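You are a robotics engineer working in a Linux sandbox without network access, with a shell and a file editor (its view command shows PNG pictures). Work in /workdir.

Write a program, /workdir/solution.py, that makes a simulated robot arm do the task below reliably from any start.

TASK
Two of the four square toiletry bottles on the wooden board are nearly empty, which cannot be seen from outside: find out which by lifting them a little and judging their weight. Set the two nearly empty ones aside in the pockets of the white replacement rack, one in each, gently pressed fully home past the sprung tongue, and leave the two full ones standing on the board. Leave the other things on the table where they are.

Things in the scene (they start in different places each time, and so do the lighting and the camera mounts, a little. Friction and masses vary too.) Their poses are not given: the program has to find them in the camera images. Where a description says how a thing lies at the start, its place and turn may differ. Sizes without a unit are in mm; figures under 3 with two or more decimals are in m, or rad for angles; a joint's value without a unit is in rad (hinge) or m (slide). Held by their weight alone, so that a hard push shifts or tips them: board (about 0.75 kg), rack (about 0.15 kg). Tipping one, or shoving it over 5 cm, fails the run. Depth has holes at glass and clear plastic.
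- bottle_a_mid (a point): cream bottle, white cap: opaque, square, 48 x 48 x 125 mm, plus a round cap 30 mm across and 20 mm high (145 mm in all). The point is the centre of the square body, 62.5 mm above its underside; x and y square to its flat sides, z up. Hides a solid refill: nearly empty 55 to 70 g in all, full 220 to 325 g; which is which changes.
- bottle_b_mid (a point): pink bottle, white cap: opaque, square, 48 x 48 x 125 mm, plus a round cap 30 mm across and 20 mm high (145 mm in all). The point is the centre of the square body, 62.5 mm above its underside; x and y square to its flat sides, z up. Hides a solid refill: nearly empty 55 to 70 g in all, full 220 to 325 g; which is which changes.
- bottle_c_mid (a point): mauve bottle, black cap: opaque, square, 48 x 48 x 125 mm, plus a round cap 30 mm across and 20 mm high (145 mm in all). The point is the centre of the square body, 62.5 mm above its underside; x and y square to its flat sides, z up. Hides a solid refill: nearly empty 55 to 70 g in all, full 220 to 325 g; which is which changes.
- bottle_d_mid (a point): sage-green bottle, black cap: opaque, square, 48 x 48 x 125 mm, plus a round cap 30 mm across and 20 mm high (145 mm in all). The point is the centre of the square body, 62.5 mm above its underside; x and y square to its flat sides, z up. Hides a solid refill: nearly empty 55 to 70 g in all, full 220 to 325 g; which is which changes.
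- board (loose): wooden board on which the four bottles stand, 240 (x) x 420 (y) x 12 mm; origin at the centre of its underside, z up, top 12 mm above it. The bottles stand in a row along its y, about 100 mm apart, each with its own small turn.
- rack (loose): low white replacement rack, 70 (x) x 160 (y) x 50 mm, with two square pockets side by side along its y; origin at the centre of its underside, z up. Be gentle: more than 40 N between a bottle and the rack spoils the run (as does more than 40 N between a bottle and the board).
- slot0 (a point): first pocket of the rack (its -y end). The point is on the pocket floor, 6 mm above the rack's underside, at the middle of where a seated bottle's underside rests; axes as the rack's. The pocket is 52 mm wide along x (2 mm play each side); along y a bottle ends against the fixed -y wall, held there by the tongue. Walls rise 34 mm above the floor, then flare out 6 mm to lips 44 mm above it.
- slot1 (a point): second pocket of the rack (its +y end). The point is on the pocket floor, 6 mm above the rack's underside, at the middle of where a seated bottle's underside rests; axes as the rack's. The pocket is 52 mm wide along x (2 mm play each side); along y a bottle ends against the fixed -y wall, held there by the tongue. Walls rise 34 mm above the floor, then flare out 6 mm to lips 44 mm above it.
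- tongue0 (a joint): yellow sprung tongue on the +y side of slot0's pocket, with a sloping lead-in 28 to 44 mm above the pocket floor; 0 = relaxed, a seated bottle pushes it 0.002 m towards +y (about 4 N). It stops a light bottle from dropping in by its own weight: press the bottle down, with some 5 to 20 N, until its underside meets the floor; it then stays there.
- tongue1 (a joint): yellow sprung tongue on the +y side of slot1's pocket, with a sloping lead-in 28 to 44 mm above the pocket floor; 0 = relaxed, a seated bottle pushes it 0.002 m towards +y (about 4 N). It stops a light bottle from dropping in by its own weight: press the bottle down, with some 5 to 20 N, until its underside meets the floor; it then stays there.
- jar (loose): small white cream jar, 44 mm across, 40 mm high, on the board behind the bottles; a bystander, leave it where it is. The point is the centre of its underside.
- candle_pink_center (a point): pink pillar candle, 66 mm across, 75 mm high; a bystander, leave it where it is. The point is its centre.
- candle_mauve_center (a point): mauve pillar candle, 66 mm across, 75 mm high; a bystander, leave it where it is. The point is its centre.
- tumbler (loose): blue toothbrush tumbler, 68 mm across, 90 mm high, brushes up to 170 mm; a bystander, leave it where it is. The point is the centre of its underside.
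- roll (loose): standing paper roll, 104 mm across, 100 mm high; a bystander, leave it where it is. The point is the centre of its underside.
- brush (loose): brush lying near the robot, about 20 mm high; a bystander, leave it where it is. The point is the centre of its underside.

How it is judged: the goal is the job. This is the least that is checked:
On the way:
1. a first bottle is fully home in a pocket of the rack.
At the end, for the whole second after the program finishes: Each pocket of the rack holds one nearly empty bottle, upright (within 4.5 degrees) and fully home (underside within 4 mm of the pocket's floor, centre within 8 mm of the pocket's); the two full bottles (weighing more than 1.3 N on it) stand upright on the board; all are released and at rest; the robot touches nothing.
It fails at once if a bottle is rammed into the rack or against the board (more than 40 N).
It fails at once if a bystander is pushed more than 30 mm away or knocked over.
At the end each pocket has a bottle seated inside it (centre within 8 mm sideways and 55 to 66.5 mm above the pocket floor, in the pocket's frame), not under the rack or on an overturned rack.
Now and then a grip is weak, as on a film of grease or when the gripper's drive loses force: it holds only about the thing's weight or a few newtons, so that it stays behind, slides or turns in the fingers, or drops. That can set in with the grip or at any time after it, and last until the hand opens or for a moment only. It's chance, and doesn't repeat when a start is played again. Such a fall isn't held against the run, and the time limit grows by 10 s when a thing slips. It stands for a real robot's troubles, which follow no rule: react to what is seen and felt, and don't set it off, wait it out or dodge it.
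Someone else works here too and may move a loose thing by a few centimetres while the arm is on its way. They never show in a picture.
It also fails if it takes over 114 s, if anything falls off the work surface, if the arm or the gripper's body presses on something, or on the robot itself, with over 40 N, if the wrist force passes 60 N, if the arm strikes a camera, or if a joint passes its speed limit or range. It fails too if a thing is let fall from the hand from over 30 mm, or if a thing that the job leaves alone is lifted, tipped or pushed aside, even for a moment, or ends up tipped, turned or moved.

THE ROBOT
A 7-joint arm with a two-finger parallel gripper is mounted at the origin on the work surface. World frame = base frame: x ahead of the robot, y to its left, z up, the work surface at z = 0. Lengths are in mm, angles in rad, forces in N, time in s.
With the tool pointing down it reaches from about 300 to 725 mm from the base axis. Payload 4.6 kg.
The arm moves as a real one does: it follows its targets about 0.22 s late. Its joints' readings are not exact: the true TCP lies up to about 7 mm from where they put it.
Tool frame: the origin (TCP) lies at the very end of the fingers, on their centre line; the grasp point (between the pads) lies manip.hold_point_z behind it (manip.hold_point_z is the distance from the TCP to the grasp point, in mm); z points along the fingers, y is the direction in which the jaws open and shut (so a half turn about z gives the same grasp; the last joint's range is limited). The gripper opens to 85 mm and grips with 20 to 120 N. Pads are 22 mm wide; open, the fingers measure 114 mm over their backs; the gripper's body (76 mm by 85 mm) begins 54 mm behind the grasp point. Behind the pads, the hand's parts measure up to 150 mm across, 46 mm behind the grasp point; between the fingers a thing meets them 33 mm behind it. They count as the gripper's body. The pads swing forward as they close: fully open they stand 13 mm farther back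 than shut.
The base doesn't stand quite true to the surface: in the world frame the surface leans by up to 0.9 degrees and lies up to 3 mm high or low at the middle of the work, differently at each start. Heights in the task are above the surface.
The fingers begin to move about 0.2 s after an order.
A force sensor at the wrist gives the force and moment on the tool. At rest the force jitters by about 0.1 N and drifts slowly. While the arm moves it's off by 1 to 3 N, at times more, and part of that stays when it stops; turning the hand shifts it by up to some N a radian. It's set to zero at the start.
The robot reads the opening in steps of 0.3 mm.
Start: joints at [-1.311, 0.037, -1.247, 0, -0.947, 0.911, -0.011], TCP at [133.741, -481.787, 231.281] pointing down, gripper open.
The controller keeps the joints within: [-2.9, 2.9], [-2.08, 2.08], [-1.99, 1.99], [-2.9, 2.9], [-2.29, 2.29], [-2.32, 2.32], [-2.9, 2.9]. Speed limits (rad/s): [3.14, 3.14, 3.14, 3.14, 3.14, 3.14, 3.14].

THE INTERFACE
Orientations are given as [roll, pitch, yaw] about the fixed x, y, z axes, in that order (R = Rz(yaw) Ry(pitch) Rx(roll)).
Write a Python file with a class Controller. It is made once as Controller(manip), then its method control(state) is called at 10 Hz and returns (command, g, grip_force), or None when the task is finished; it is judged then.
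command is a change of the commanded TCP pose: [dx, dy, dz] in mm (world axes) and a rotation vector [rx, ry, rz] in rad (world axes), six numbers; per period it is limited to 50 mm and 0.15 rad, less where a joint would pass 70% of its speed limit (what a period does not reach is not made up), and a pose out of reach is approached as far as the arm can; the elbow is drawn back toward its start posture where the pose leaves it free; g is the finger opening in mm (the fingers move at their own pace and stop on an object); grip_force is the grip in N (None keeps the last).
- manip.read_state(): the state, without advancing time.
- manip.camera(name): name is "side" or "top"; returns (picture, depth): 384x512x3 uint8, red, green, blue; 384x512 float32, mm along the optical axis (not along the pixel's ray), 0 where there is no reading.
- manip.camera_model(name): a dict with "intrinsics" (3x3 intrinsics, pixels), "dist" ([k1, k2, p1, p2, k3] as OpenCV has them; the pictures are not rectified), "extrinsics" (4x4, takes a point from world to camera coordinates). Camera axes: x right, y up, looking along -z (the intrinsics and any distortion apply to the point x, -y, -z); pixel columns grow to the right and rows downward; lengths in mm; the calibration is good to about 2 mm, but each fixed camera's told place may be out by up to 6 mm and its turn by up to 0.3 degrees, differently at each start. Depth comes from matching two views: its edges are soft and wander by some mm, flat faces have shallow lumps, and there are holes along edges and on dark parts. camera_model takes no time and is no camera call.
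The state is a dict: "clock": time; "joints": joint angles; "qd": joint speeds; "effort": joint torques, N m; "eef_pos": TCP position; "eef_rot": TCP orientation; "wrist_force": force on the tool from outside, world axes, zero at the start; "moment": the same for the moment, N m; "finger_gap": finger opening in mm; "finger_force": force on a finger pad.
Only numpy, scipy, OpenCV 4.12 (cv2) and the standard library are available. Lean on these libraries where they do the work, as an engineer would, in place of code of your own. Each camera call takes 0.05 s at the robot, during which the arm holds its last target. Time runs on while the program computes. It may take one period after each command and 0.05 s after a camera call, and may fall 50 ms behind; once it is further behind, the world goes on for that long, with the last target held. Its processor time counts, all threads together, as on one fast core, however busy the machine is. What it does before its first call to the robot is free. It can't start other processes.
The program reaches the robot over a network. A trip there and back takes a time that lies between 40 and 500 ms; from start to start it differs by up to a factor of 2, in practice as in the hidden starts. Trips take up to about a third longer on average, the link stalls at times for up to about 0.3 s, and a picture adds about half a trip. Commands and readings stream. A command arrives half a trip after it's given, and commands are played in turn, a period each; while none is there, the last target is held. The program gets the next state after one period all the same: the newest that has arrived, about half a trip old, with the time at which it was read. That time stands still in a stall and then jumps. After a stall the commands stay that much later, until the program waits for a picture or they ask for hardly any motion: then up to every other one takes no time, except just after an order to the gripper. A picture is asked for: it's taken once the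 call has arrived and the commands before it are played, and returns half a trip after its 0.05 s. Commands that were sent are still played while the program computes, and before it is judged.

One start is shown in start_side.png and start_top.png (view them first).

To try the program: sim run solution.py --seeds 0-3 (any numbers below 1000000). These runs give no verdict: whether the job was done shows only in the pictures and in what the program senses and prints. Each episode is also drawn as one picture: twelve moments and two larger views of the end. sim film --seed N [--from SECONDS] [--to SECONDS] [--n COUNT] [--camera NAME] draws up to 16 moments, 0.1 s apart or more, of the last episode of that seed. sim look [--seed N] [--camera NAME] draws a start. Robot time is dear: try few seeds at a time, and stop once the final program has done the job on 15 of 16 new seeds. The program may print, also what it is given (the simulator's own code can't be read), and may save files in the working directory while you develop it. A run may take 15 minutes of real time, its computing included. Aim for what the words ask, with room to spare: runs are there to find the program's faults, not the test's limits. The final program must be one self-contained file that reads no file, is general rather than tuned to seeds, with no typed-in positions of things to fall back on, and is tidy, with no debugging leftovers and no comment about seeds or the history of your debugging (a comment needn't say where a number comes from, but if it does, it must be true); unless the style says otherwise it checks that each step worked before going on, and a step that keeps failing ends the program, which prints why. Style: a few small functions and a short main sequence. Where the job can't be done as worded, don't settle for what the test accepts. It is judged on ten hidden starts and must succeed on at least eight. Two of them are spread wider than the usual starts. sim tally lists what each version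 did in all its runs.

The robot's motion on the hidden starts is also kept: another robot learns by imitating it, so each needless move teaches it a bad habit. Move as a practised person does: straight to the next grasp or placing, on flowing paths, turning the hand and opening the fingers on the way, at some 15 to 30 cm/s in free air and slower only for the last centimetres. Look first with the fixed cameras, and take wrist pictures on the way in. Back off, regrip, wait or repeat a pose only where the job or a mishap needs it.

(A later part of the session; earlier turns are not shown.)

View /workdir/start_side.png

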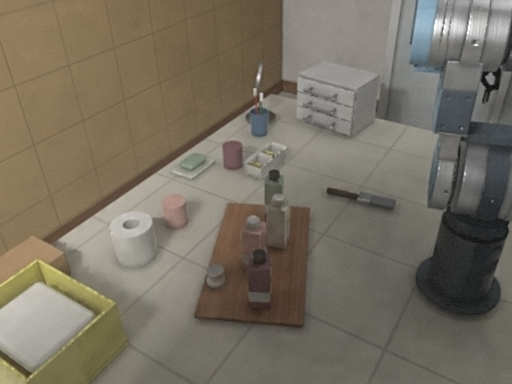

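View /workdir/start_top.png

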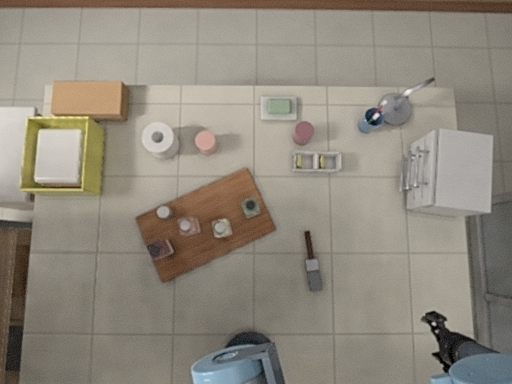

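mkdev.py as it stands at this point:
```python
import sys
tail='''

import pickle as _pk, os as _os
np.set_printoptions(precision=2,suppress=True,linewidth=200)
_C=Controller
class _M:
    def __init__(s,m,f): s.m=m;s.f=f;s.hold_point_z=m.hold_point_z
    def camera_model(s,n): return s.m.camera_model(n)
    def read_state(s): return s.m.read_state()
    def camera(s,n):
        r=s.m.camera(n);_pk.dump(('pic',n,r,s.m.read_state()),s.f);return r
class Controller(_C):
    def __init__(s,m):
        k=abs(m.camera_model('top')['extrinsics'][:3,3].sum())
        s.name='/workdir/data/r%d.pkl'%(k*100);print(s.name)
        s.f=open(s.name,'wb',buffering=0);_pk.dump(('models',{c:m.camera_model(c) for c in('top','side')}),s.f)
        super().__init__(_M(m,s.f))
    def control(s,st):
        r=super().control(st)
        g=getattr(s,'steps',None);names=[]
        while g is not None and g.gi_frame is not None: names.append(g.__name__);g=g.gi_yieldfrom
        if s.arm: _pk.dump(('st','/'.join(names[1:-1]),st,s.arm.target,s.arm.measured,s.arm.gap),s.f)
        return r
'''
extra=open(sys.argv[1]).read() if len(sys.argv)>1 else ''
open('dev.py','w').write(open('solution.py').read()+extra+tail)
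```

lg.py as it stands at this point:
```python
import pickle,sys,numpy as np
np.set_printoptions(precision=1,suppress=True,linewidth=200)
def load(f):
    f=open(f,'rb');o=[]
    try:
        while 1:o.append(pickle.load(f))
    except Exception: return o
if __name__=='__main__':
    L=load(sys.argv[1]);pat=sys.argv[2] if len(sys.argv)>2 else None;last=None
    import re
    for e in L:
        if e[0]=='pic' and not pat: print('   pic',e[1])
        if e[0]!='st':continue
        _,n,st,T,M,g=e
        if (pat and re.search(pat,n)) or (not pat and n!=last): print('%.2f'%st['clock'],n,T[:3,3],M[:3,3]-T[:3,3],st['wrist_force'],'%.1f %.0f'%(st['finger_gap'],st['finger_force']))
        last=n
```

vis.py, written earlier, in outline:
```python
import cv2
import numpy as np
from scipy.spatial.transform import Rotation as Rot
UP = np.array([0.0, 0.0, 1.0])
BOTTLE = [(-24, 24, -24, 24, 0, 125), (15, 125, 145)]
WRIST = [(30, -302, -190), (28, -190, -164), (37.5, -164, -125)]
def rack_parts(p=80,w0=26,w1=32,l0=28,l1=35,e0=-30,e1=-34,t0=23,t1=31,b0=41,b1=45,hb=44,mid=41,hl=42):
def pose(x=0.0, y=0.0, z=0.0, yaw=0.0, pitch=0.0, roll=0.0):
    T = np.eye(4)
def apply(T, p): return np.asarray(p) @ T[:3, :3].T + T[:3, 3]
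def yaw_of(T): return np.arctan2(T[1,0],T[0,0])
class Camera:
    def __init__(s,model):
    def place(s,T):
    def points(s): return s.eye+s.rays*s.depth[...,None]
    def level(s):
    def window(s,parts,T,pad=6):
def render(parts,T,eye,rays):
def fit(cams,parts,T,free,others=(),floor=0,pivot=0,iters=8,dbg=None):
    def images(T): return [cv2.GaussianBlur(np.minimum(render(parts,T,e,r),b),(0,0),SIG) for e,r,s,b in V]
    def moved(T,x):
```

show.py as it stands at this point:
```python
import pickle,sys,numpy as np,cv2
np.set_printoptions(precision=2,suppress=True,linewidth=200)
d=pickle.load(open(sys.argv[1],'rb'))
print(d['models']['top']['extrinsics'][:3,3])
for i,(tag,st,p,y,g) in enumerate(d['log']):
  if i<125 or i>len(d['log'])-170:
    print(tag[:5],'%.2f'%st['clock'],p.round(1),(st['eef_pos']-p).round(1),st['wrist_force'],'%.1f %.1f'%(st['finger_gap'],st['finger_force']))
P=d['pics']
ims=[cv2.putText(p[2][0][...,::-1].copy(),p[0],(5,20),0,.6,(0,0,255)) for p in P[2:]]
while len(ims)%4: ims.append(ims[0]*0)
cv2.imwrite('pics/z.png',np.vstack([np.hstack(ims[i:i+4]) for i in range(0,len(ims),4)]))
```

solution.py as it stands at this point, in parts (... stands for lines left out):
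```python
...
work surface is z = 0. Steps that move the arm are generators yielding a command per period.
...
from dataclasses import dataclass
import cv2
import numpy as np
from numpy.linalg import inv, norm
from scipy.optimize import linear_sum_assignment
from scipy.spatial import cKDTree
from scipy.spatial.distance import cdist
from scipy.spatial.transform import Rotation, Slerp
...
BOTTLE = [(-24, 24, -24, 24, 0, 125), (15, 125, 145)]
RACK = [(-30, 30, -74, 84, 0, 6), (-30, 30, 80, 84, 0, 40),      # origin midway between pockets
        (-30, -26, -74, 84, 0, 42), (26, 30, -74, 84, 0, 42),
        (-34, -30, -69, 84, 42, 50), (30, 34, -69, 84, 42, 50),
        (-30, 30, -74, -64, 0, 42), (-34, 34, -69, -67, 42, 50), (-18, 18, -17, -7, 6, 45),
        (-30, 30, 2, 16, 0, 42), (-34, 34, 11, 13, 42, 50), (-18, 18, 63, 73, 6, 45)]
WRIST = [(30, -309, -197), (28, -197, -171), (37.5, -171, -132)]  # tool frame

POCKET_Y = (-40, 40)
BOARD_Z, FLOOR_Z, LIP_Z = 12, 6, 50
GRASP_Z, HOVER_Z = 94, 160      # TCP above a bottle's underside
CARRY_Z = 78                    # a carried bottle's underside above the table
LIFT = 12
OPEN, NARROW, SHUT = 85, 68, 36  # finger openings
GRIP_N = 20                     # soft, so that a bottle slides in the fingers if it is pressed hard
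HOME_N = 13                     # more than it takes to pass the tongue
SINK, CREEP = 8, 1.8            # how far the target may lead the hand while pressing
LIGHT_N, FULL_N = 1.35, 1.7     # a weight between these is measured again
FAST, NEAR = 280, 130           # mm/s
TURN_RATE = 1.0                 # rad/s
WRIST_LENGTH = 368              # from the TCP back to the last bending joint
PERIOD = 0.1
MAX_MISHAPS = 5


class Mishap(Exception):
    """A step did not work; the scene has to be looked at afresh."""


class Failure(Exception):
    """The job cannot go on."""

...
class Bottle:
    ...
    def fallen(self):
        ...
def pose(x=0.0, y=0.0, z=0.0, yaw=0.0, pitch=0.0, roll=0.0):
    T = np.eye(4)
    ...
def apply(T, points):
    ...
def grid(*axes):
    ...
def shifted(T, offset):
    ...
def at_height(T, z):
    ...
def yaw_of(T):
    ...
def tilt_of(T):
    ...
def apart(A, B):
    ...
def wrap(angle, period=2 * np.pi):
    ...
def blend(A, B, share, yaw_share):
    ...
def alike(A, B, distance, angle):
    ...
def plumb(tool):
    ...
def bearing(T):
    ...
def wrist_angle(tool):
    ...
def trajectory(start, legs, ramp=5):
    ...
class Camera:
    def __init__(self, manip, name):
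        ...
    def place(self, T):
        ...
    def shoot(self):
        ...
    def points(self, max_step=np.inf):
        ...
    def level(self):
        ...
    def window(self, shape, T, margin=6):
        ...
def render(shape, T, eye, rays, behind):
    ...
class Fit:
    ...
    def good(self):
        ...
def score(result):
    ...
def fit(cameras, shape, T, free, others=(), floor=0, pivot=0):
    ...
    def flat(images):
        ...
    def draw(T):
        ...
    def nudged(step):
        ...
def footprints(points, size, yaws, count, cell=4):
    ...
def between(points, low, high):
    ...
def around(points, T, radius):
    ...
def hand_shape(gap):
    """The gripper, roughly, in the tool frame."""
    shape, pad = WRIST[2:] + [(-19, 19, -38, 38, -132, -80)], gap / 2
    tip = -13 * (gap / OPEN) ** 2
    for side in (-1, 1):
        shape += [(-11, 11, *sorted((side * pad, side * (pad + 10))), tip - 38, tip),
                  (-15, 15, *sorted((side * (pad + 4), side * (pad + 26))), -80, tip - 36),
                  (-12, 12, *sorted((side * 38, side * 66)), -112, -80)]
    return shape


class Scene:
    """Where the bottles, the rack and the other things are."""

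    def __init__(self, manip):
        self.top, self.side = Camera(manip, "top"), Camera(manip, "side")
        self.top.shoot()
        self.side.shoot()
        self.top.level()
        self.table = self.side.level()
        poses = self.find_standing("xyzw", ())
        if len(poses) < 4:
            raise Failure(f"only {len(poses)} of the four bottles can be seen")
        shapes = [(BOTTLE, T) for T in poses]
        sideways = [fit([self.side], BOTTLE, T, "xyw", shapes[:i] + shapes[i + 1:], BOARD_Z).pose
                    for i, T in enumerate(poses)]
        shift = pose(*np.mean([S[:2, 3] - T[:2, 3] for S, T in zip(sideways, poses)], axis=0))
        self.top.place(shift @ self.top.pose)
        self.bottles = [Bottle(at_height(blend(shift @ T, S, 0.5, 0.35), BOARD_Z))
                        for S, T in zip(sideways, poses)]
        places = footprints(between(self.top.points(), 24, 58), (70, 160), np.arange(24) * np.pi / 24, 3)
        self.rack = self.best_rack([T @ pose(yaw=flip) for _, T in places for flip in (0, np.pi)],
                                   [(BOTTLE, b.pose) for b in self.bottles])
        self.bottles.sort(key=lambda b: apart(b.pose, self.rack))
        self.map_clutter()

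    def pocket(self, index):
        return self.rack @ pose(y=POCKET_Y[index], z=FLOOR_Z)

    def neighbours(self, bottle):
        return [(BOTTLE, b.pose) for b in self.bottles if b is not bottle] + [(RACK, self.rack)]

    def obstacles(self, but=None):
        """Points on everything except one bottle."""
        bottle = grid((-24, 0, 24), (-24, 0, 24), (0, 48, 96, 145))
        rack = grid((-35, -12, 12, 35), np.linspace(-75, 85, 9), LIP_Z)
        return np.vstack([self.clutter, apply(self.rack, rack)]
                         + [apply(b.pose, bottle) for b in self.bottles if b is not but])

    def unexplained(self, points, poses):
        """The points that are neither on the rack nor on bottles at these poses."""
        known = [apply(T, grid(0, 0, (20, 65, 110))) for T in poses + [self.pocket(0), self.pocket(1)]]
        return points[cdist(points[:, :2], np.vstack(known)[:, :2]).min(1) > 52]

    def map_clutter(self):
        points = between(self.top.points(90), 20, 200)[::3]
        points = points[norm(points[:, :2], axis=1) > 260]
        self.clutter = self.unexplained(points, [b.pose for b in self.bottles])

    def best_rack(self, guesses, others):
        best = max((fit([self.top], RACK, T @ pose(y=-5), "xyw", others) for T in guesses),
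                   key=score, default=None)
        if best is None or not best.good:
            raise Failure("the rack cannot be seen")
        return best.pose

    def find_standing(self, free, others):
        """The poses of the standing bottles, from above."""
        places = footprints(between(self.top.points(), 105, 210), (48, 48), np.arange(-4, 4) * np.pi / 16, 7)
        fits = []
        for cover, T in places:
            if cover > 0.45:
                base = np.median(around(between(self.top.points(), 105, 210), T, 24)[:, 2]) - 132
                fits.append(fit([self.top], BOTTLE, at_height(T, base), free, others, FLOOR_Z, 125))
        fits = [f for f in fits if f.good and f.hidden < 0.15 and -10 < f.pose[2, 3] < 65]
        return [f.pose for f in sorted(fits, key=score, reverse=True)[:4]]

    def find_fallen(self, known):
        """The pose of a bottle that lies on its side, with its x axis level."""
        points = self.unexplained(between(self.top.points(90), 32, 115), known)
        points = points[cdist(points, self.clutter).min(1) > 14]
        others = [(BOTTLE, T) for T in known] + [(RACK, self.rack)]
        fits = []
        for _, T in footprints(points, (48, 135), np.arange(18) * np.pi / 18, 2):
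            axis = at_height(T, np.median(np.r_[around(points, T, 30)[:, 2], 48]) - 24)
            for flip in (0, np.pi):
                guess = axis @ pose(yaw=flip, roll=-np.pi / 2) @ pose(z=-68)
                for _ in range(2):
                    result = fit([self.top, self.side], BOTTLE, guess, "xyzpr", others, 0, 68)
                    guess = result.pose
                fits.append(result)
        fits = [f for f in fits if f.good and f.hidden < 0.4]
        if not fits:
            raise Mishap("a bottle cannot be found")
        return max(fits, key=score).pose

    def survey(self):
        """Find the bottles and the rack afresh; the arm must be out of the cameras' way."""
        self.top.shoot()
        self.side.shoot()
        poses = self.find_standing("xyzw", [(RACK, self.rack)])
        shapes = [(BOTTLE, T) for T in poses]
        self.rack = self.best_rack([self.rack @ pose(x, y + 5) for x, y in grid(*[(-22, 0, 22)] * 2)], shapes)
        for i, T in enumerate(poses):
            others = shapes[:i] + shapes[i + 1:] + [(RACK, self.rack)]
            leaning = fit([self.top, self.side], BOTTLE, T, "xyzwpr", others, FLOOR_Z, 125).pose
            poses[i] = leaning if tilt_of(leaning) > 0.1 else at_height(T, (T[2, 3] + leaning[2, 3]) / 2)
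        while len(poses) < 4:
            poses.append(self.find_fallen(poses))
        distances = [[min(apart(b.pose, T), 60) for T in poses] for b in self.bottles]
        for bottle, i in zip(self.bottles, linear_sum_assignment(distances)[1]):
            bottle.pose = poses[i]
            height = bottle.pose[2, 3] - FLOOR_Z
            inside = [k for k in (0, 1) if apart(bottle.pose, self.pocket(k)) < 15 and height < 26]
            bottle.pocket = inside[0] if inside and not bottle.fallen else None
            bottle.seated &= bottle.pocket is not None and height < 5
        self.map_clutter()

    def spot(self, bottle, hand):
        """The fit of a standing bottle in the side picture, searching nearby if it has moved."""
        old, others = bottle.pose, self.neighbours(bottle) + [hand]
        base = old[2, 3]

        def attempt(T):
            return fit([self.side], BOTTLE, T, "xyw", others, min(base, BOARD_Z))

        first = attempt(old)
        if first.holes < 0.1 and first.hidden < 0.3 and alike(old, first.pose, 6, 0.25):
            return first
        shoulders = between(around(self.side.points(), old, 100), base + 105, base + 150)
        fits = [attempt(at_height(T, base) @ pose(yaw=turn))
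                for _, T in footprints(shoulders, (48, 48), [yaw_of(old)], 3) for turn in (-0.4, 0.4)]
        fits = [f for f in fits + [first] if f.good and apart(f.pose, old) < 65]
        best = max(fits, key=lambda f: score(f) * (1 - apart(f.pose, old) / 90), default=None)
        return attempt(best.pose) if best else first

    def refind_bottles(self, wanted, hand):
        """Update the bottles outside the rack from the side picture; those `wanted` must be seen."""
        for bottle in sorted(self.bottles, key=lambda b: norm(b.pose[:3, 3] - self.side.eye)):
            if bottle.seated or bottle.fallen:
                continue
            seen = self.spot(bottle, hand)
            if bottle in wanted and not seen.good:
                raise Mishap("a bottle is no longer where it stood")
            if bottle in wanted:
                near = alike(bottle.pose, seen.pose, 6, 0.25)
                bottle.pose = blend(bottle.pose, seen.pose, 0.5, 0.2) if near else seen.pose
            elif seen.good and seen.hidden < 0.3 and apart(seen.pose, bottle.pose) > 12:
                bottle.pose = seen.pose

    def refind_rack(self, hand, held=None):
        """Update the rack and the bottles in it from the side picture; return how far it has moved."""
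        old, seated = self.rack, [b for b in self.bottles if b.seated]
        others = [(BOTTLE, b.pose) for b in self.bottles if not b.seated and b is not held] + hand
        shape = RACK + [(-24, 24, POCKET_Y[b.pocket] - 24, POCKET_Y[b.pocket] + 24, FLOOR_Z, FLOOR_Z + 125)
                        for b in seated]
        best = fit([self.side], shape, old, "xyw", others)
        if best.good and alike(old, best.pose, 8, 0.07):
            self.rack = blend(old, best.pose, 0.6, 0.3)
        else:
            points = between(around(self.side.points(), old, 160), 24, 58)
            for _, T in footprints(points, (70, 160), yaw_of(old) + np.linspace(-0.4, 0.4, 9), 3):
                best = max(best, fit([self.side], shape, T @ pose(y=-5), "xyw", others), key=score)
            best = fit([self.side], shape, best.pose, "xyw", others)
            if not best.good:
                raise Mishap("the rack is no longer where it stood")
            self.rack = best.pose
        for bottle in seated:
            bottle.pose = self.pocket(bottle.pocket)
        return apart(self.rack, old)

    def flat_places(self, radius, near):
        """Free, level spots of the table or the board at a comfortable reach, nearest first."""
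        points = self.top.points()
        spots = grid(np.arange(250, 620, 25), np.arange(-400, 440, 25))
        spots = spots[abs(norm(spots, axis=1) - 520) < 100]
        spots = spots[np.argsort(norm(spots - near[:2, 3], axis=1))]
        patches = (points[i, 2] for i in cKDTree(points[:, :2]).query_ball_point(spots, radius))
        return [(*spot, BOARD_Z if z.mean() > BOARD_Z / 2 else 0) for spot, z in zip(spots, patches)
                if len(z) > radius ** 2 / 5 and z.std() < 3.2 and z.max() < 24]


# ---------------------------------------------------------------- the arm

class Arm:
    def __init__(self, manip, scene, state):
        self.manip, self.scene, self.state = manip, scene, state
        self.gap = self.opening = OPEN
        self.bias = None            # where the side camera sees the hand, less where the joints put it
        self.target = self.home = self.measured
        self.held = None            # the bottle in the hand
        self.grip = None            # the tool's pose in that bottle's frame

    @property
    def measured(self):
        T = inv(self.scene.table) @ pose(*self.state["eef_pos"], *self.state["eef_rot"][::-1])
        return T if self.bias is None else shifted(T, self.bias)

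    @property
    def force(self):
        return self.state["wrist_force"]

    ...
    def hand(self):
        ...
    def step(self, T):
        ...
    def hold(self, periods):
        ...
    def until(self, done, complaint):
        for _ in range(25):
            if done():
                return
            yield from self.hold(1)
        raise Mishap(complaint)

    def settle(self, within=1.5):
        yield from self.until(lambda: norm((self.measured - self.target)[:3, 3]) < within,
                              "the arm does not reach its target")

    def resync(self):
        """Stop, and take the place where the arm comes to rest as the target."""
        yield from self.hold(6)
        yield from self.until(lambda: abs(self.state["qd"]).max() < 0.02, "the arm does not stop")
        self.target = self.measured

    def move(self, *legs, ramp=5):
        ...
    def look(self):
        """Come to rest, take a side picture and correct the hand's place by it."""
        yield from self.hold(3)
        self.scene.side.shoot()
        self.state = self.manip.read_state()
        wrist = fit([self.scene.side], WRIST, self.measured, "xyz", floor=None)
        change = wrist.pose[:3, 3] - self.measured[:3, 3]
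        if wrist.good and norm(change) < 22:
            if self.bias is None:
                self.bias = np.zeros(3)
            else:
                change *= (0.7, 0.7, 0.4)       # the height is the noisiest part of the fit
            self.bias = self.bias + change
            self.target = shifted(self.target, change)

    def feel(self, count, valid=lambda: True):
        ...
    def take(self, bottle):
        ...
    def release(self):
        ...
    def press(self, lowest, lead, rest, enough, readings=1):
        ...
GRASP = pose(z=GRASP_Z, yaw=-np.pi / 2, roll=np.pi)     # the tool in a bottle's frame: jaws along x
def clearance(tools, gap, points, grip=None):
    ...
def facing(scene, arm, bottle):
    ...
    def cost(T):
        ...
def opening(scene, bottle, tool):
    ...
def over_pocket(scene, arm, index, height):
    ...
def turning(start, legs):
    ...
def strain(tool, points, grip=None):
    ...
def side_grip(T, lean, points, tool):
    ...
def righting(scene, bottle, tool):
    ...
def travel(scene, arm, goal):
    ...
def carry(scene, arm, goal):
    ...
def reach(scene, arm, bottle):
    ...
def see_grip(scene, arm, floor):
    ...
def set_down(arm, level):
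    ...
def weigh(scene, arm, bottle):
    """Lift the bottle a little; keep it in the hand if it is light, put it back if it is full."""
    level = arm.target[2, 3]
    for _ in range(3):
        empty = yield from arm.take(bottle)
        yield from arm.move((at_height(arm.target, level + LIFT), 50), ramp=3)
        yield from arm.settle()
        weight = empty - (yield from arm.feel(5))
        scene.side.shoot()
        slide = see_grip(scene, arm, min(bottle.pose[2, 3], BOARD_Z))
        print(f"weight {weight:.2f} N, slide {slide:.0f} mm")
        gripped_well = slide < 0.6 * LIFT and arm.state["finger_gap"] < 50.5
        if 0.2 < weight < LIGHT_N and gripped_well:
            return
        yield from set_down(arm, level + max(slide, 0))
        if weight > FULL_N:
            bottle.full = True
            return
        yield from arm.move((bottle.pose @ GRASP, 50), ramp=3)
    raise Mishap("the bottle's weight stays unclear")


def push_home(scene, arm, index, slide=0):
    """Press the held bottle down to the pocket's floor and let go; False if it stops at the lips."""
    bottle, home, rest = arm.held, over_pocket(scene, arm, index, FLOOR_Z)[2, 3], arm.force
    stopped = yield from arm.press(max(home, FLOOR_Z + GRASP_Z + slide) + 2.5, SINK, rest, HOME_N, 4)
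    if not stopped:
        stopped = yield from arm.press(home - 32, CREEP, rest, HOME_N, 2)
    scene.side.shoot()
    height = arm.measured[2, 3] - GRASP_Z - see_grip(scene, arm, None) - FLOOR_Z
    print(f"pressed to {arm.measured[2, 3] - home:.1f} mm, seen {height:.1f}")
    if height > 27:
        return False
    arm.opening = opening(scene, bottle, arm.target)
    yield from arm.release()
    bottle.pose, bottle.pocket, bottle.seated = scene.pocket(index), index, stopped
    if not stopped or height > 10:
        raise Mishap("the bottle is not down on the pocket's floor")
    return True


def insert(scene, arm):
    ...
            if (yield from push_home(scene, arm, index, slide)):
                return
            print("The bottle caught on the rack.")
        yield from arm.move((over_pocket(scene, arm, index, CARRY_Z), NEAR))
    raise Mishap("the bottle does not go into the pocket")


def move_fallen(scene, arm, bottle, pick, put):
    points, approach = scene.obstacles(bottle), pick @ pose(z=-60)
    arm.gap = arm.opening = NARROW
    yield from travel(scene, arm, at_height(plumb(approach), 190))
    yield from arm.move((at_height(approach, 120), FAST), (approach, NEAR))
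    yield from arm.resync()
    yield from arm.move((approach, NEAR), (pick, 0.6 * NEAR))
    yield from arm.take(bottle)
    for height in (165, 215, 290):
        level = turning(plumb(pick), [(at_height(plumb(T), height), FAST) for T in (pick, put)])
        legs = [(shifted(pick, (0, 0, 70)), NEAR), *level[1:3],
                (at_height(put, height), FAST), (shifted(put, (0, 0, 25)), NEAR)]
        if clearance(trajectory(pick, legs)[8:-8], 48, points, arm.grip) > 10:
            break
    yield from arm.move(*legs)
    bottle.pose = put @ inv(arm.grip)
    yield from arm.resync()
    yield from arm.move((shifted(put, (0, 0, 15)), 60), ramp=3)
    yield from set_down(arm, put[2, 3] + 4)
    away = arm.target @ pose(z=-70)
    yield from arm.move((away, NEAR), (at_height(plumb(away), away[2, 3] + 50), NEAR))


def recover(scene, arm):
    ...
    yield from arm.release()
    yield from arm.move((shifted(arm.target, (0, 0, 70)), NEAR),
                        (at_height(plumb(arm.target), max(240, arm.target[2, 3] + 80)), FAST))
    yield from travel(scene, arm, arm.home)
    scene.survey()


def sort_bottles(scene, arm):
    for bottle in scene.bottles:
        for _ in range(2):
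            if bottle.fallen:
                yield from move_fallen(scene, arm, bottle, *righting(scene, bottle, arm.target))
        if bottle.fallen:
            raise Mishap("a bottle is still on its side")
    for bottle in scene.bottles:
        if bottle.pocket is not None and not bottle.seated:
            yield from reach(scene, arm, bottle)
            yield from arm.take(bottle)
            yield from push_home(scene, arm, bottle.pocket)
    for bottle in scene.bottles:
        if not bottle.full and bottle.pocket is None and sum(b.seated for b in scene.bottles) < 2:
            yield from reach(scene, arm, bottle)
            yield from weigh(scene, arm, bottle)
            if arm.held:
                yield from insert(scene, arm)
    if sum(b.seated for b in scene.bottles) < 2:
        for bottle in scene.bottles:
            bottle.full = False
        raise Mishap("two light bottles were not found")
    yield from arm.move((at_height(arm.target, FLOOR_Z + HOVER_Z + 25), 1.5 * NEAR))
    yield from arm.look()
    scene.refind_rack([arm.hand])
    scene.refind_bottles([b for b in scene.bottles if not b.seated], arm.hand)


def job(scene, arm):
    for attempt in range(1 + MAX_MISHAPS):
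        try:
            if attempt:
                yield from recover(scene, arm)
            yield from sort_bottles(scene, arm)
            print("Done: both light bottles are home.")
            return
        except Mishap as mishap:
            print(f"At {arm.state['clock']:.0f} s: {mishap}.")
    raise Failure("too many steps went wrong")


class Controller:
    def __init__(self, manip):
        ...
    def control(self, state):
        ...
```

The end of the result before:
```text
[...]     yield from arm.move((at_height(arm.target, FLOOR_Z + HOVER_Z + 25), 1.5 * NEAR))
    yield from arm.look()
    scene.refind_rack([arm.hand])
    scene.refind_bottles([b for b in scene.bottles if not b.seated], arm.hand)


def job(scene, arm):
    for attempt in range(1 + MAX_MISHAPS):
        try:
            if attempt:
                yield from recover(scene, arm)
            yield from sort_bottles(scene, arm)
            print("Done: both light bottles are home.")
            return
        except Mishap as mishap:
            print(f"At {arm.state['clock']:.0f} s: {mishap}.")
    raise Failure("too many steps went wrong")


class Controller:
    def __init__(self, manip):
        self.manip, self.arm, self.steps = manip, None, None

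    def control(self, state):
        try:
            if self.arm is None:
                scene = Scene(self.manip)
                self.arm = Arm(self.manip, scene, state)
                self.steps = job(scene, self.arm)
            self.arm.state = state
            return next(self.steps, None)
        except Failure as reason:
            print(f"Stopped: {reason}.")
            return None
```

```bash
cd /workdir; python3 - <<'E'
s=open('solution.py').read()
def rep(a,b):
    global s
    assert s.count(a)==1,a
    s=s.replace(a,b)
def cut(a,b,new):
    global s
    i=s.index(a);j=s.index(b,i);s=s[:i]+new+s[j:]
cut("POCKET_Y =","class Mishap",'''POCKET_Y = (-40, 40)
BOARD_Z, FLOOR_Z, LIP_Z = 12, 6, 50     # heights of the board's top, a pocket's floor and its lips
GRASP_Z, HOVER_Z = 94, 160              # TCP above a bottle's underside
CARRY_Z = 78                            # a carried bottle's underside above the table
LIFT = 12                               # for weighing
OPEN, NARROW, SHUT = 85, 68, 36         # finger openings
GRIP_N = 20                             # soft, so that a bottle pressed hard slides in the fingers
HOME_N = 13                             # more than it takes to pass the tongue
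SINK, CREEP = 8, 1.8                    # how far the target may lead the hand while pressing
LIGHT_N, FULL_N = 1.35, 1.7             # a weight between these is measured again
FAST, NEAR = 280, 130                   # mm/s
TURN_RATE = 1.0                         # rad/s
WRIST_LENGTH = 368                      # from the TCP back to the last bending joint
PERIOD = 0.1
MAX_MISHAPS = 5


''')
rep('''    @property
    def force(self):''','''    @property
    def lag(self):
        return norm((self.measured - self.target)[:3, 3])

    @property
    def force(self):''')
cut("    def settle(","    def resync",'''    def settle(self):
        yield from self.until(lambda: self.lag < 1.5, "the arm does not reach its target")

''')
rep('''        yield from self.hold(3)
        self.scene.side.shoot()
        self.state = self.manip.read_state()
''','''        for wait in (3, 1, 1):
            yield from self.hold(wait)
            self.scene.side.shoot()
            self.state = self.manip.read_state()
            if self.lag < 4:
                break
''')
rep('''height < 5
        self.map_clutter()''','''height < 5
            if bottle.pocket is None and tilt_of(bottle.pose) < 0.1 and height < 12:
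                bottle.pose = at_height(bottle.pose, BOARD_Z if bottle.pose[2, 3] > BOARD_Z / 2 else 0)
        self.bottles.sort(key=lambda b: apart(b.pose, self.rack))
        self.map_clutter()''')
rep('''print(f"weight {weight:.2f} N, slide {slide:.0f} mm")''','''print(f"Weighed {weight:.2f} N" + ("." if gripped_well else ", but the grip was poor."))''')
g='''        gripped_well = slide < 0.6 * LIFT and arm.state["finger_gap"] < 50.5
'''
rep(g,'');rep('        print(f"Weighed',g+'        print(f"Weighed')
rep('''    print(f"pressed to {arm.measured[2, 3] - home:.1f} mm, seen {height:.1f}")
''','')
rep('''pocket's floor")
    return True
''','''pocket's floor")
    print(f"A bottle is home in pocket {index}.")
    return True
''')
rep('''def move_fallen(scene, arm, bottle, pick, put):
''','''def move_fallen(scene, arm, bottle, pick, put):
    """Grip a lying bottle with the tool at `pick` and set it down with the tool at `put`."""
''')
cut("def sort_bottles","def job",'''def put_right(scene, arm):
    """Stand fallen bottles up and press home those left half way into a pocket."""
    for bottle in scene.bottles:
        for _ in range(2):
            if bottle.fallen:
                yield from move_fallen(scene, arm, bottle, *righting(scene, bottle, arm.target))
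        if bottle.fallen:
            raise Mishap("a bottle is still on its side")
    for bottle in scene.bottles:
        if bottle.pocket is not None and not bottle.seated:
            yield from reach(scene, arm, bottle)
            yield from arm.take(bottle)
            if not (yield from push_home(scene, arm, bottle.pocket)):
                raise Mishap("a bottle is stuck in its pocket")


def sort_bottles(scene, arm):
    """Weigh the bottles, nearest to the rack first, until both pockets are filled."""
    while sum(b.seated for b in scene.bottles) < 2:
        bottle = next((b for b in scene.bottles if not b.full and not b.seated), None)
        if bottle is None:
            for b in scene.bottles:
                b.full = False
            raise Mishap("more than two bottles weighed as full")
        yield from reach(scene, arm, bottle)
        yield from weigh(scene, arm, bottle)
        if arm.held:
            yield from insert(scene, arm)


def finish(scene, arm):
    """Lift the hand clear and see that the rack is filled and the other bottles stand."""
    yield from arm.move((at_height(arm.target, max(arm.target[2, 3], HOVER_Z + 30)), 1.5 * NEAR))
    yield from arm.look()
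    scene.refind_rack([arm.hand])
    scene.refind_bottles([b for b in scene.bottles if not b.seated], arm.hand)


''')
rep('''                yield from recover(scene, arm)
            yield from sort_bottles(scene, arm)
''','''                yield from recover(scene, arm)
                yield from put_right(scene, arm)
            yield from sort_bottles(scene, arm)
            yield from finish(scene, arm)
''')
open('solution.py','w').write(s)
E
sim run solution.py --seeds 100-107
```

```text
seed 100: ran (64.87 s, 1.22 s of it while the program computed)
  peaks (forces smoothed over 0.04 s; joint_speed as a share of its limit): {'wrist_N': 29.73, 'joint_speed': 0.32}
  printed:
    Weighed 0.77 N.
    A bottle is home in pocket 0.
    Weighed 2.82 N.
    Weighed 0.82 N, but the grip was poor.
    Weighed 2.86 N.
    Weighed 0.75 N.
    A bottle is home in pocket 1.
    Done: both light bottles are home.
seed 101: ran (35.13 s, 0.95 s of it while the program computed)
  peaks (forces smoothed over 0.04 s; joint_speed as a share of its limit): {'wrist_N': 25.31, 'joint_speed': 0.26}
  printed:
    Weighed 0.67 N.
    A bottle is home in pocket 0.
    Weighed 0.78 N.
    A bottle is home in pocket 1.
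    Done: both light bottles are home.
seed 102: ran (75.26 s, 1.68 s of it while the program computed)
  peaks (forces smoothed over 0.04 s; joint_speed as a share of its limit): {'wrist_N': 27.28, 'joint_speed': 0.27}; upsets: ['rack was moved 26 mm at 34.2 s']
  printed:
    Weighed 0.40 N, but the grip was poor.
    Weighed 2.27 N.
    Weighed 0.66 N.
    A bottle is home in pocket 0.
    Weighed 2.51 N.
    Weighed 0.90 N.
    A bottle is home in pocket 1.
    Done: both light bottles are home.
seed 103: ran (45.27 s, 1.32 s of it while the program computed)
  peaks (forces smoothed over 0.04 s; joint_speed as a share of its limit): {'wrist_N': 27.99, 'joint_speed': 0.36}; upsets: ['rack was moved 18 mm at 2.4 s']
  printed:
    Weighed 0.74 N.
    A bottle is home in pocket 0.
    Weighed 2.57 N.
    Weighed 0.68 N.
    A bottle is home in pocket 1.
    Done: both light bottles are home.
seed 104: ran (55.03 s, 1.36 s of it while the program computed)
  peaks (forces smoothed over 0.04 s; joint_speed as a share of its limit): {'wrist_N': 21.9, 'joint_speed': 0.23}
  printed:
    Weighed 3.24 N.
    Weighed 2.57 N.
    Weighed 0.58 N.
    A bottle is home in pocket 0.
    Weighed 0.69 N.
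    A bottle is home in pocket 1.
    Done: both light bottles are home.
seed 105: ran (62.63 s, 1.54 s of it while the program computed)
  peaks (forces smoothed over 0.04 s; joint_speed as a share of its limit): {'wrist_N': 23.15, 'joint_speed': 0.28}; upsets: ['rack was moved 29 mm at 28.3 s']
  printed:
    Weighed 2.54 N.
    Weighed 2.68 N.
    Weighed 0.72 N.
    A bottle is home in pocket 0.
    Weighed 0.75 N.
    A bottle is home in pocket 1.
    Done: both light bottles are home.
seed 106: ran (73.72 s, 2.72 s of it while the program computed)
  peaks (forces smoothed over 0.04 s; joint_speed as a share of its limit): {'wrist_N': 33.85, 'joint_speed': 0.32}
  printed:
    At 10 s: the fingers do not close on the bottle.
    At 25 s: the fingers do not close on the bottle.
    Weighed 0.76 N.
    A bottle is home in pocket 0.
    Weighed 2.57 N.
    Weighed 0.77 N.
    A bottle is home in pocket 1.
    Done: both light bottles are home.
seed 107: ran (36.22 s, 1.21 s of it while the program computed)
  peaks (forces smoothed over 0.04 s; joint_speed as a share of its limit): {'wrist_N': 21.99, 'joint_speed': 0.24}
  printed:
    Weighed 0.70 N.
    A bottle is home in pocket 0.
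    Weighed 0.62 N.
    A bottle is home in pocket 1.
    Done: both light bottles are home.
seed 100 drawn, picture: /workdir/pics/film_41_100.png
seed 101 drawn, picture: /workdir/pics/film_41_101.png
seed 102 drawn, picture: /workdir/pics/film_41_102.png
seed 103 drawn, picture: /workdir/pics/film_41_103.png
seed 104 drawn, picture: /workdir/pics/film_41_104.png
seed 105 drawn, picture: /workdir/pics/film_41_105.png
seed 106 drawn, picture: /workdir/pics/film_41_106.png
seed 107 drawn, picture: /workdir/pics/film_41_107.png
8 run
```

```bash
cd /workdir; sim film --seed 106 --from 5.5 --to 11 --n 8 --camera side
```

View /workdir/pics/film_41_106.png

```text
picture: /workdir/pics/part_1_106.png
```

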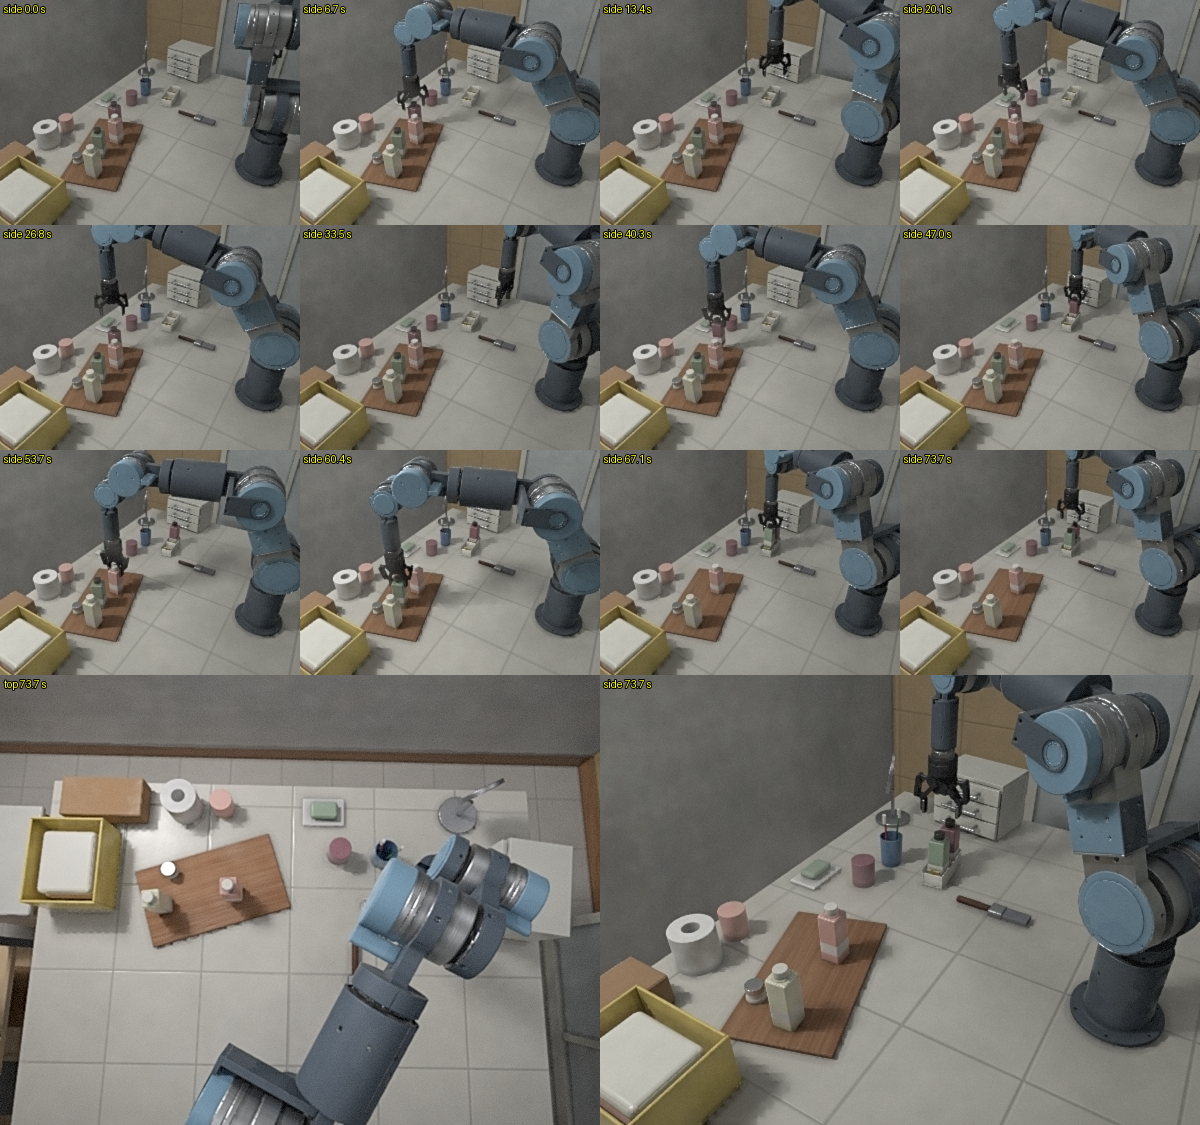

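```bash
cd /workdir; python3 mkdev.py; sim run dev.py --seeds 106 | tee /tmp/o; f=$(grep -o '/workdir/data/r.*pkl' /tmp/o); python3 lg.py $f | sed 's/sort_bottles.//' | head -24
cat > t7.py <<'E'
import sys
from lg import load
from solution import *
from vis import fmt
L=load(sys.argv[1]);pics=[e for e in L if e[0]=='pic']
class M:
    def camera_model(s,n):return L[0][1][n]
    def camera(s,n):return pics[int(n=='side')][2]
m=M();S=Scene(m);print([fmt(b.pose) for b in S.bottles]);print([fmt(T) for T in S.find_standing('xyzw',())])
for b in S.bottles: print(fmt(fit([S.side],BOTTLE,b.pose,'xyw',S.neighbours(b),12).pose))
last=''
for e in L:
    if e[0]=='st':
        if 'take/feel' in e[1] and 'take/feel' not in last: print('grasp',fmt(e[3]))
        last=e[1]
row=[]
for c in (S.top,S.side):
    im=cv2.resize(m.camera(c.name)[0][...,::-1],None,fx=10,fy=10,interpolation=2)
    h=cv2.resize(cv2.applyColorMap(np.clip((c.eye+c.rays*c.depth[...,None])[...,2]*1.5*(c.depth>0),0,255).astype(np.uint8),cv2.COLORMAP_TURBO),None,fx=10,fy=10,interpolation=0)
    pr=lambda P:((cv2.projectPoints(apply(inv(c.pose),P),np.zeros(3),np.zeros(3),*c.lens)[0][:,0]+.5)*10).astype(int)
    for b in S.bottles:
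        for p in pr(apply(b.pose,grid((-24,24),(-24,24),(125,)))):
            for I in(im,h):cv2.circle(I,tuple(map(int,p)),4,(0,255,0),-1)
    u,v=pr(apply(S.bottles[0].pose,[(0,30,100)]))[0];row.append(np.hstack([I[v-250:v+250,u-400:u+400] for I in(im,h)]))
cv2.imwrite('pics/z.png',np.vstack(row))
E
python3 t7.py $f
```

View /workdir/pics/z.png

```text
seed 106: ran (85.38 s, 2.92 s of it while the program computed)
  peaks (forces smoothed over 0.04 s; joint_speed as a share of its limit): {'wrist_N': 34.36, 'joint_speed': 0.32}
  printed:
    /workdir/data/r173355.pkl
    At 10 s: the fingers do not close on the bottle.
    At 25 s: the fingers do not close on the bottle.
    Weighed 0.74 N.
    A bottle is home in pocket 0.
    Weighed 2.50 N.
    Weighed 0.56 N, but the grip was poor.
    Weighed 0.64 N.
    A bottle is home in pocket 1.
    Done: both light bottles are home.
seed 106 drawn, picture: /workdir/pics/film_42_106.png
1 run
   pic top
   pic side
0.00 reach/travel/move [ 140.3 -476.7  234. ] [-3.8 -4.1  0.5] [0. 0. 0.] 85.4 0
4.17 reach/look/hold [664.2  82.7 172. ] [-51.1 -55.6   7. ] [-0.1 -0.9 -0.6] 84.9 0
   pic side
4.47 reach/move [659.8  83.  172. ] [-1.3 -1.2  1.1] [ 1.1  0.7 -0.7] 84.9 0
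6.60 weigh/take/settle/until/hold [667.6  82.1 106. ] [-0.   0.  14.7] [-1.2 -0.1  0. ] 84.9 0
7.00 weigh/take/feel/hold [667.6  82.1 106. ] [ 0.1 -0.2  1.1] [-1.2 -0.8 -0.1] 84.9 0
7.49 weigh/take/until/hold [667.6  82.1 106. ] [ 0.2 -0.3  0.3] [-1.8 -1.5 15.2] 65.7 18
10.00 recover/resync/hold [667.6  82.1 106. ] [ 0.3 -0.3  0.5] [-1.7 -0.9 10.1] 65.4 20
10.60 recover/move [667.8  81.8 109.1] [-0.  -0.  -2.6] [-1.9 -0.7  9.9] 65.4 20
11.80 recover/travel/move [664.   77.7 240. ] [  3.7   4.  -33. ] [-1.  -0.4  0.6] 84.9 0
   pic top
   pic side
15.00 reach/travel/move [ 140.1 -476.9  234.1] [24.8 25.9  0.3] [-1.1 -0.4  0.1] 84.9 0
19.48 reach/look/hold [663.  81. 172.] [-31.4 -32.2   3.1] [-0.2 -3.8  0.4] 84.9 0
   pic side
19.77 reach/move [664.1  81.8 170.2] [-1.2 -0.7  0.8] [-0.1 -3.9  0. ] 84.9 0
21.66 weigh/take/settle/until/hold [664.9  82.5 106. ] [-0.3 -0.1 11.6] [ 0.6 -3.9  0.1] 84.9 0
21.97 weigh/take/feel/hold [664.9  82.5 106. ] [-0.2 -0.   0.9] [ 0.9 -3.6 -0.1] 84.9 0
22.47 weigh/take/until/hold [664.9  82.5 106. ] [ 0.2  0.1 -0.1] [ 1.  -3.5 14.1] 63.8 19
24.97 recover/resync/hold [664.9  82.5 106. ] [0.1 0.1 0.1] [ 1.1 -3.9 10.4] 63.5 19
25.56 recover/move [665.   82.6 108.6] [-0.  -0.  -2.6] [ 1.3 -4.  10.6] 63.5 19
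26.77 recover/travel/move [662.   79.3 240. ] [  2.7   3.6 -34.7] [ 1.2 -3.6  0.8] 84.9 0
['(664.2 82.7 12.0 | 0.0 0.0 9.6)', '(597.9 164.4 12.0 | 0.0 0.0 3.2)', '(602.5 273.2 12.0 | 0.0 0.0 27.3)', '(556.5 369.2 12.0 | 0.0 0.0 8.0)']
['(556.5 368.5 11.8 | 0.0 0.0 8.9)', '(603.5 272.7 11.5 | 0.0 0.0 27.7)', '(597.6 165.2 12.7 | 0.0 0.0 4.8)', '(663.2 83.1 10.7 | 0.0 0.0 1.3)']
(665.0 82.4 12.0 | 0.0 0.0 24.8)
(598.0 163.6 12.0 | 0.0 0.0 0.7)
(601.5 273.8 12.0 | 0.0 0.0 28.4)
(556.4 369.9 12.0 | 0.0 0.0 5.4)
grasp (667.6 82.1 106.0 | 180.0 0.0 -36.7)
grasp (664.9 82.5 106.0 | 180.0 0.0 123.5)
grasp (664.6 83.2 106.0 | 180.0 0.0 113.9)
grasp (597.7 163.7 106.0 | 180.0 0.0 94.1)
grasp (602.5 273.7 106.0 | 180.0 0.0 115.9)
grasp (602.5 273.7 106.0 | 180.0 0.0 115.9)
```

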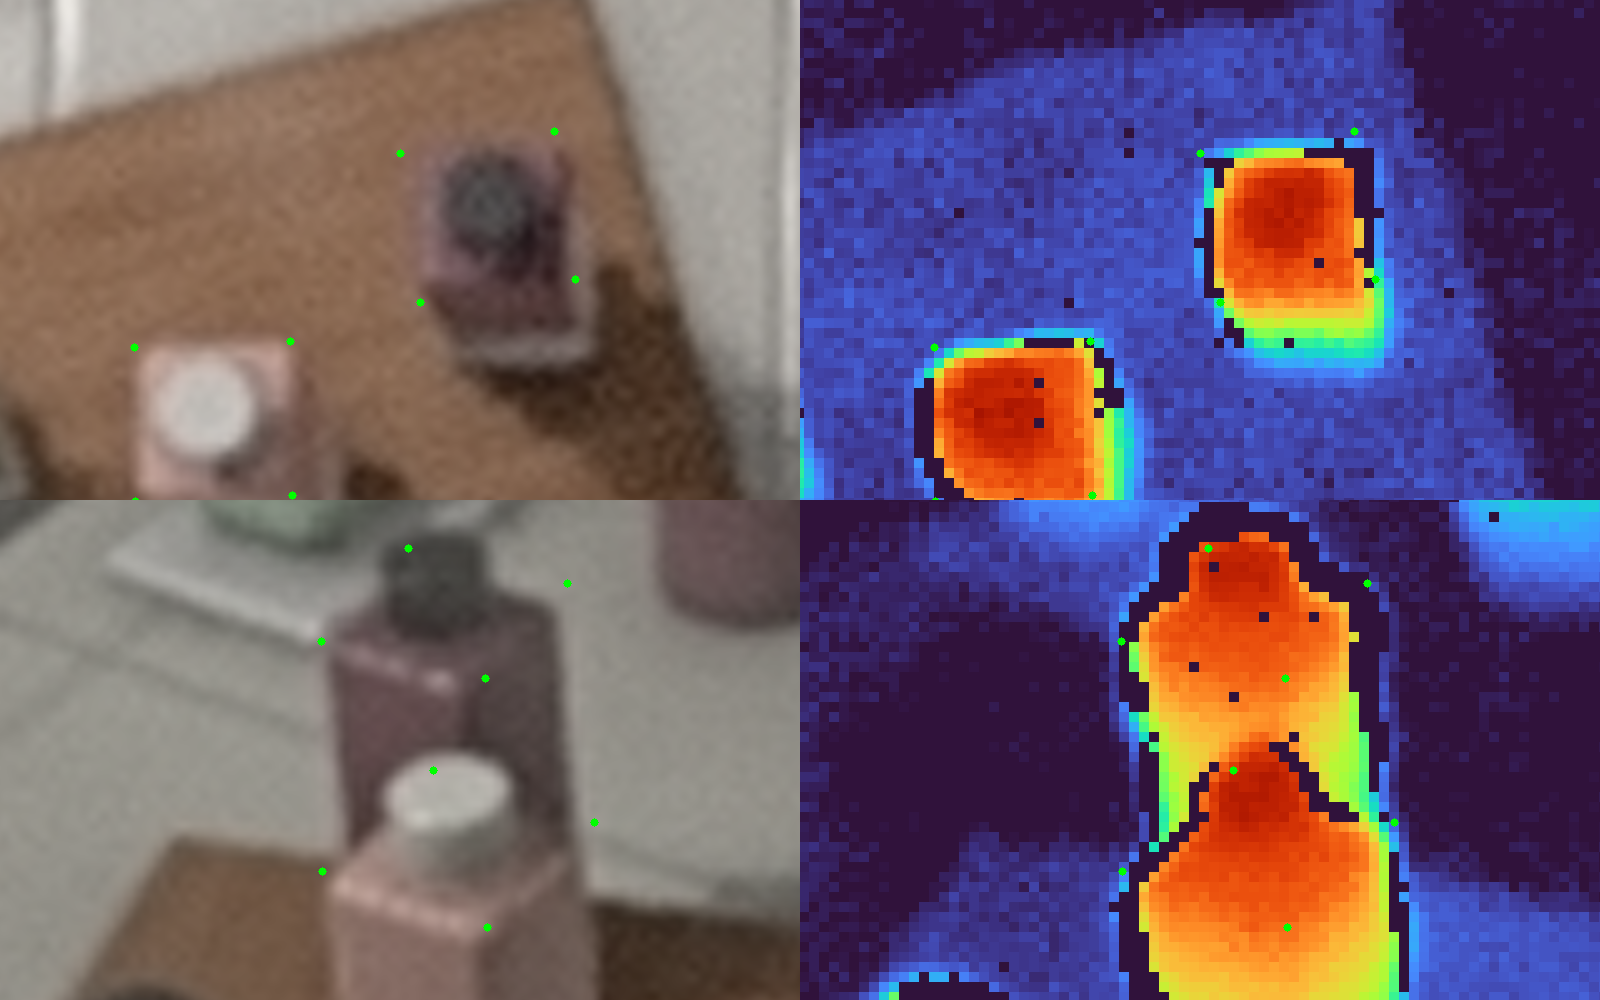

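```bash
cd /workdir; cat > pk.py <<'E'
import sys
from lg import *
L=[e for e in load(sys.argv[1]) if e[0]=='st'];F=np.array([np.linalg.norm(e[2]['wrist_force']) for e in L]);thr=float(sys.argv[2])
for i in sorted({j for i in np.where(F>thr)[0] for j in range(i-7,i+3)}):
    _,n,st,T,M,g=L[i];print('%.2f'%st['clock'],n[13:],T[:3,3],M[:3,3]-T[:3,3],st['wrist_force'],'%.1f %.0f'%(st['finger_gap'],st['finger_force']))
E
python3 pk.py data/r173355.pkl 19
```

```text
46.89 insert/push_home/press [ 561.6 -345.9   98.4] [-0.1 -0.1  1.7] [-0.2 -4.   2.4] 48.3 21
46.99 insert/push_home/press [ 561.6 -345.9   98. ] [-0.2 -0.1  1.7] [ 0.1 -4.   2.8] 48.3 21
47.08 insert/push_home/press [ 561.6 -345.9   97.5] [-0.2 -0.1  1.7] [ 0.  -4.   2.5] 48.3 21
47.19 insert/push_home/press [ 561.6 -345.9   97.1] [-0.3 -0.   1.7] [-0.  -4.1  2.8] 48.3 21
47.29 insert/push_home/press [ 561.6 -345.9   96.6] [-0.3 -0.   1.7] [ 0.1 -4.3  2.5] 48.3 21
47.38 insert/push_home/press [ 561.6 -345.9   96.4] [-0.3 -0.   1.8] [-1.7 -3.2  9.2] 48.3 22
47.48 insert/push_home/press [ 561.6 -345.9   96.3] [-0.2 -0.1  1.8] [-2.7 -2.3 15.1] 48.3 22
47.58 insert/push_home/press [ 561.6 -345.9   97.3] [-0.2 -0.2  0.7] [-4.  -1.9 19.7] 48.3 21
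47.69 insert/push_home/release/until/hold [ 561.6 -345.9   97.3] [-0.1 -0.3  0.7] [-5.7 -1.1 25.5] 48.3 21
48.04 insert/push_home/release/until/hold [ 561.6 -345.9   97.3] [ 0.1 -0.5  0.2] [-2.8 -3.8 20.6] 48.1 19
48.13 insert/push_home/release/until/hold [ 561.6 -345.9   97.3] [ 0.1 -0.5  0.2] [-2.8 -3.8 20.6] 48.1 19
48.24 insert/push_home/release/until/hold [ 561.6 -345.9   97.3] [ 0.1 -0.5  0.2] [-2.5 -3.6 20.7] 48.1 19
48.34 reach/travel/move [ 561.6 -345.9  101.2] [-0.4 -0.1 -4.4] [ 0.1 -4.   0.6] 57.4 0
48.44 reach/travel/move [ 561.6 -345.9  109. ] [ -0.5  -0.  -12.4] [ 0.1 -3.9  0.1] 71.8 0
81.03 insert/push_home/press [ 554.  -265.7   98.6] [-0.4  0.   1.6] [ 0.2 -3.4  2.8] 47.8 22
81.13 insert/push_home/press [ 554.  -265.7   98.1] [-0.4  0.   1.6] [-0.4 -3.4  2.8] 47.8 22
81.23 insert/push_home/press [ 554.  -265.7   97.7] [-0.4  0.   1.6] [-0.6 -3.7  3. ] 47.8 22
81.33 insert/push_home/press [ 554.  -265.7   97.2] [-0.4  0.   1.7] [-0.  -3.7  2.9] 47.8 22
81.43 insert/push_home/press [ 554.  -265.7   96.8] [-0.4  0.   1.6] [-0.2 -3.7  2.9] 47.8 22
81.53 insert/push_home/press [ 554.  -265.7   96.4] [-0.4  0.   1.8] [-1.6 -2.3  8.7] 47.8 23
81.63 insert/push_home/press [ 553.9 -265.6   96.3] [-0.3 -0.1  1.8] [-3.6 -1.5 16.1] 47.8 24
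81.73 insert/push_home/press [ 553.9 -265.6   97.4] [-0.2 -0.1  0.7] [-5.6 -0.7 22.6] 47.8 25
81.83 insert/push_home/release/until/hold [ 553.9 -265.6   97.4] [-0.2 -0.1  0.7] [-7.3  0.8 29.3] 47.8 25
82.18 insert/push_home/release/until/hold [ 553.9 -265.6   97.4] [-0.  -0.1  0.6] [-8.4  1.1 31.6] 47.8 26
82.28 insert/push_home/release/until/hold [ 553.9 -265.6   97.4] [-0.  -0.1  0.6] [-8.3  1.  31.2] 47.8 26
82.38 insert/push_home/release/until/hold [ 553.9 -265.6   97.4] [-0.  -0.1  0.6] [-8.5  0.9 31.2] 47.8 26
82.48  [ 553.9 -265.6  101.3] [-0.2 -0.1 -4.2] [-0.2 -3.7  0.3] 57.1 0
82.58  [ 553.9 -265.6  109.1] [ -0.4  -0.  -12.3] [-0.3 -3.7  0.3] 71.3 0
```

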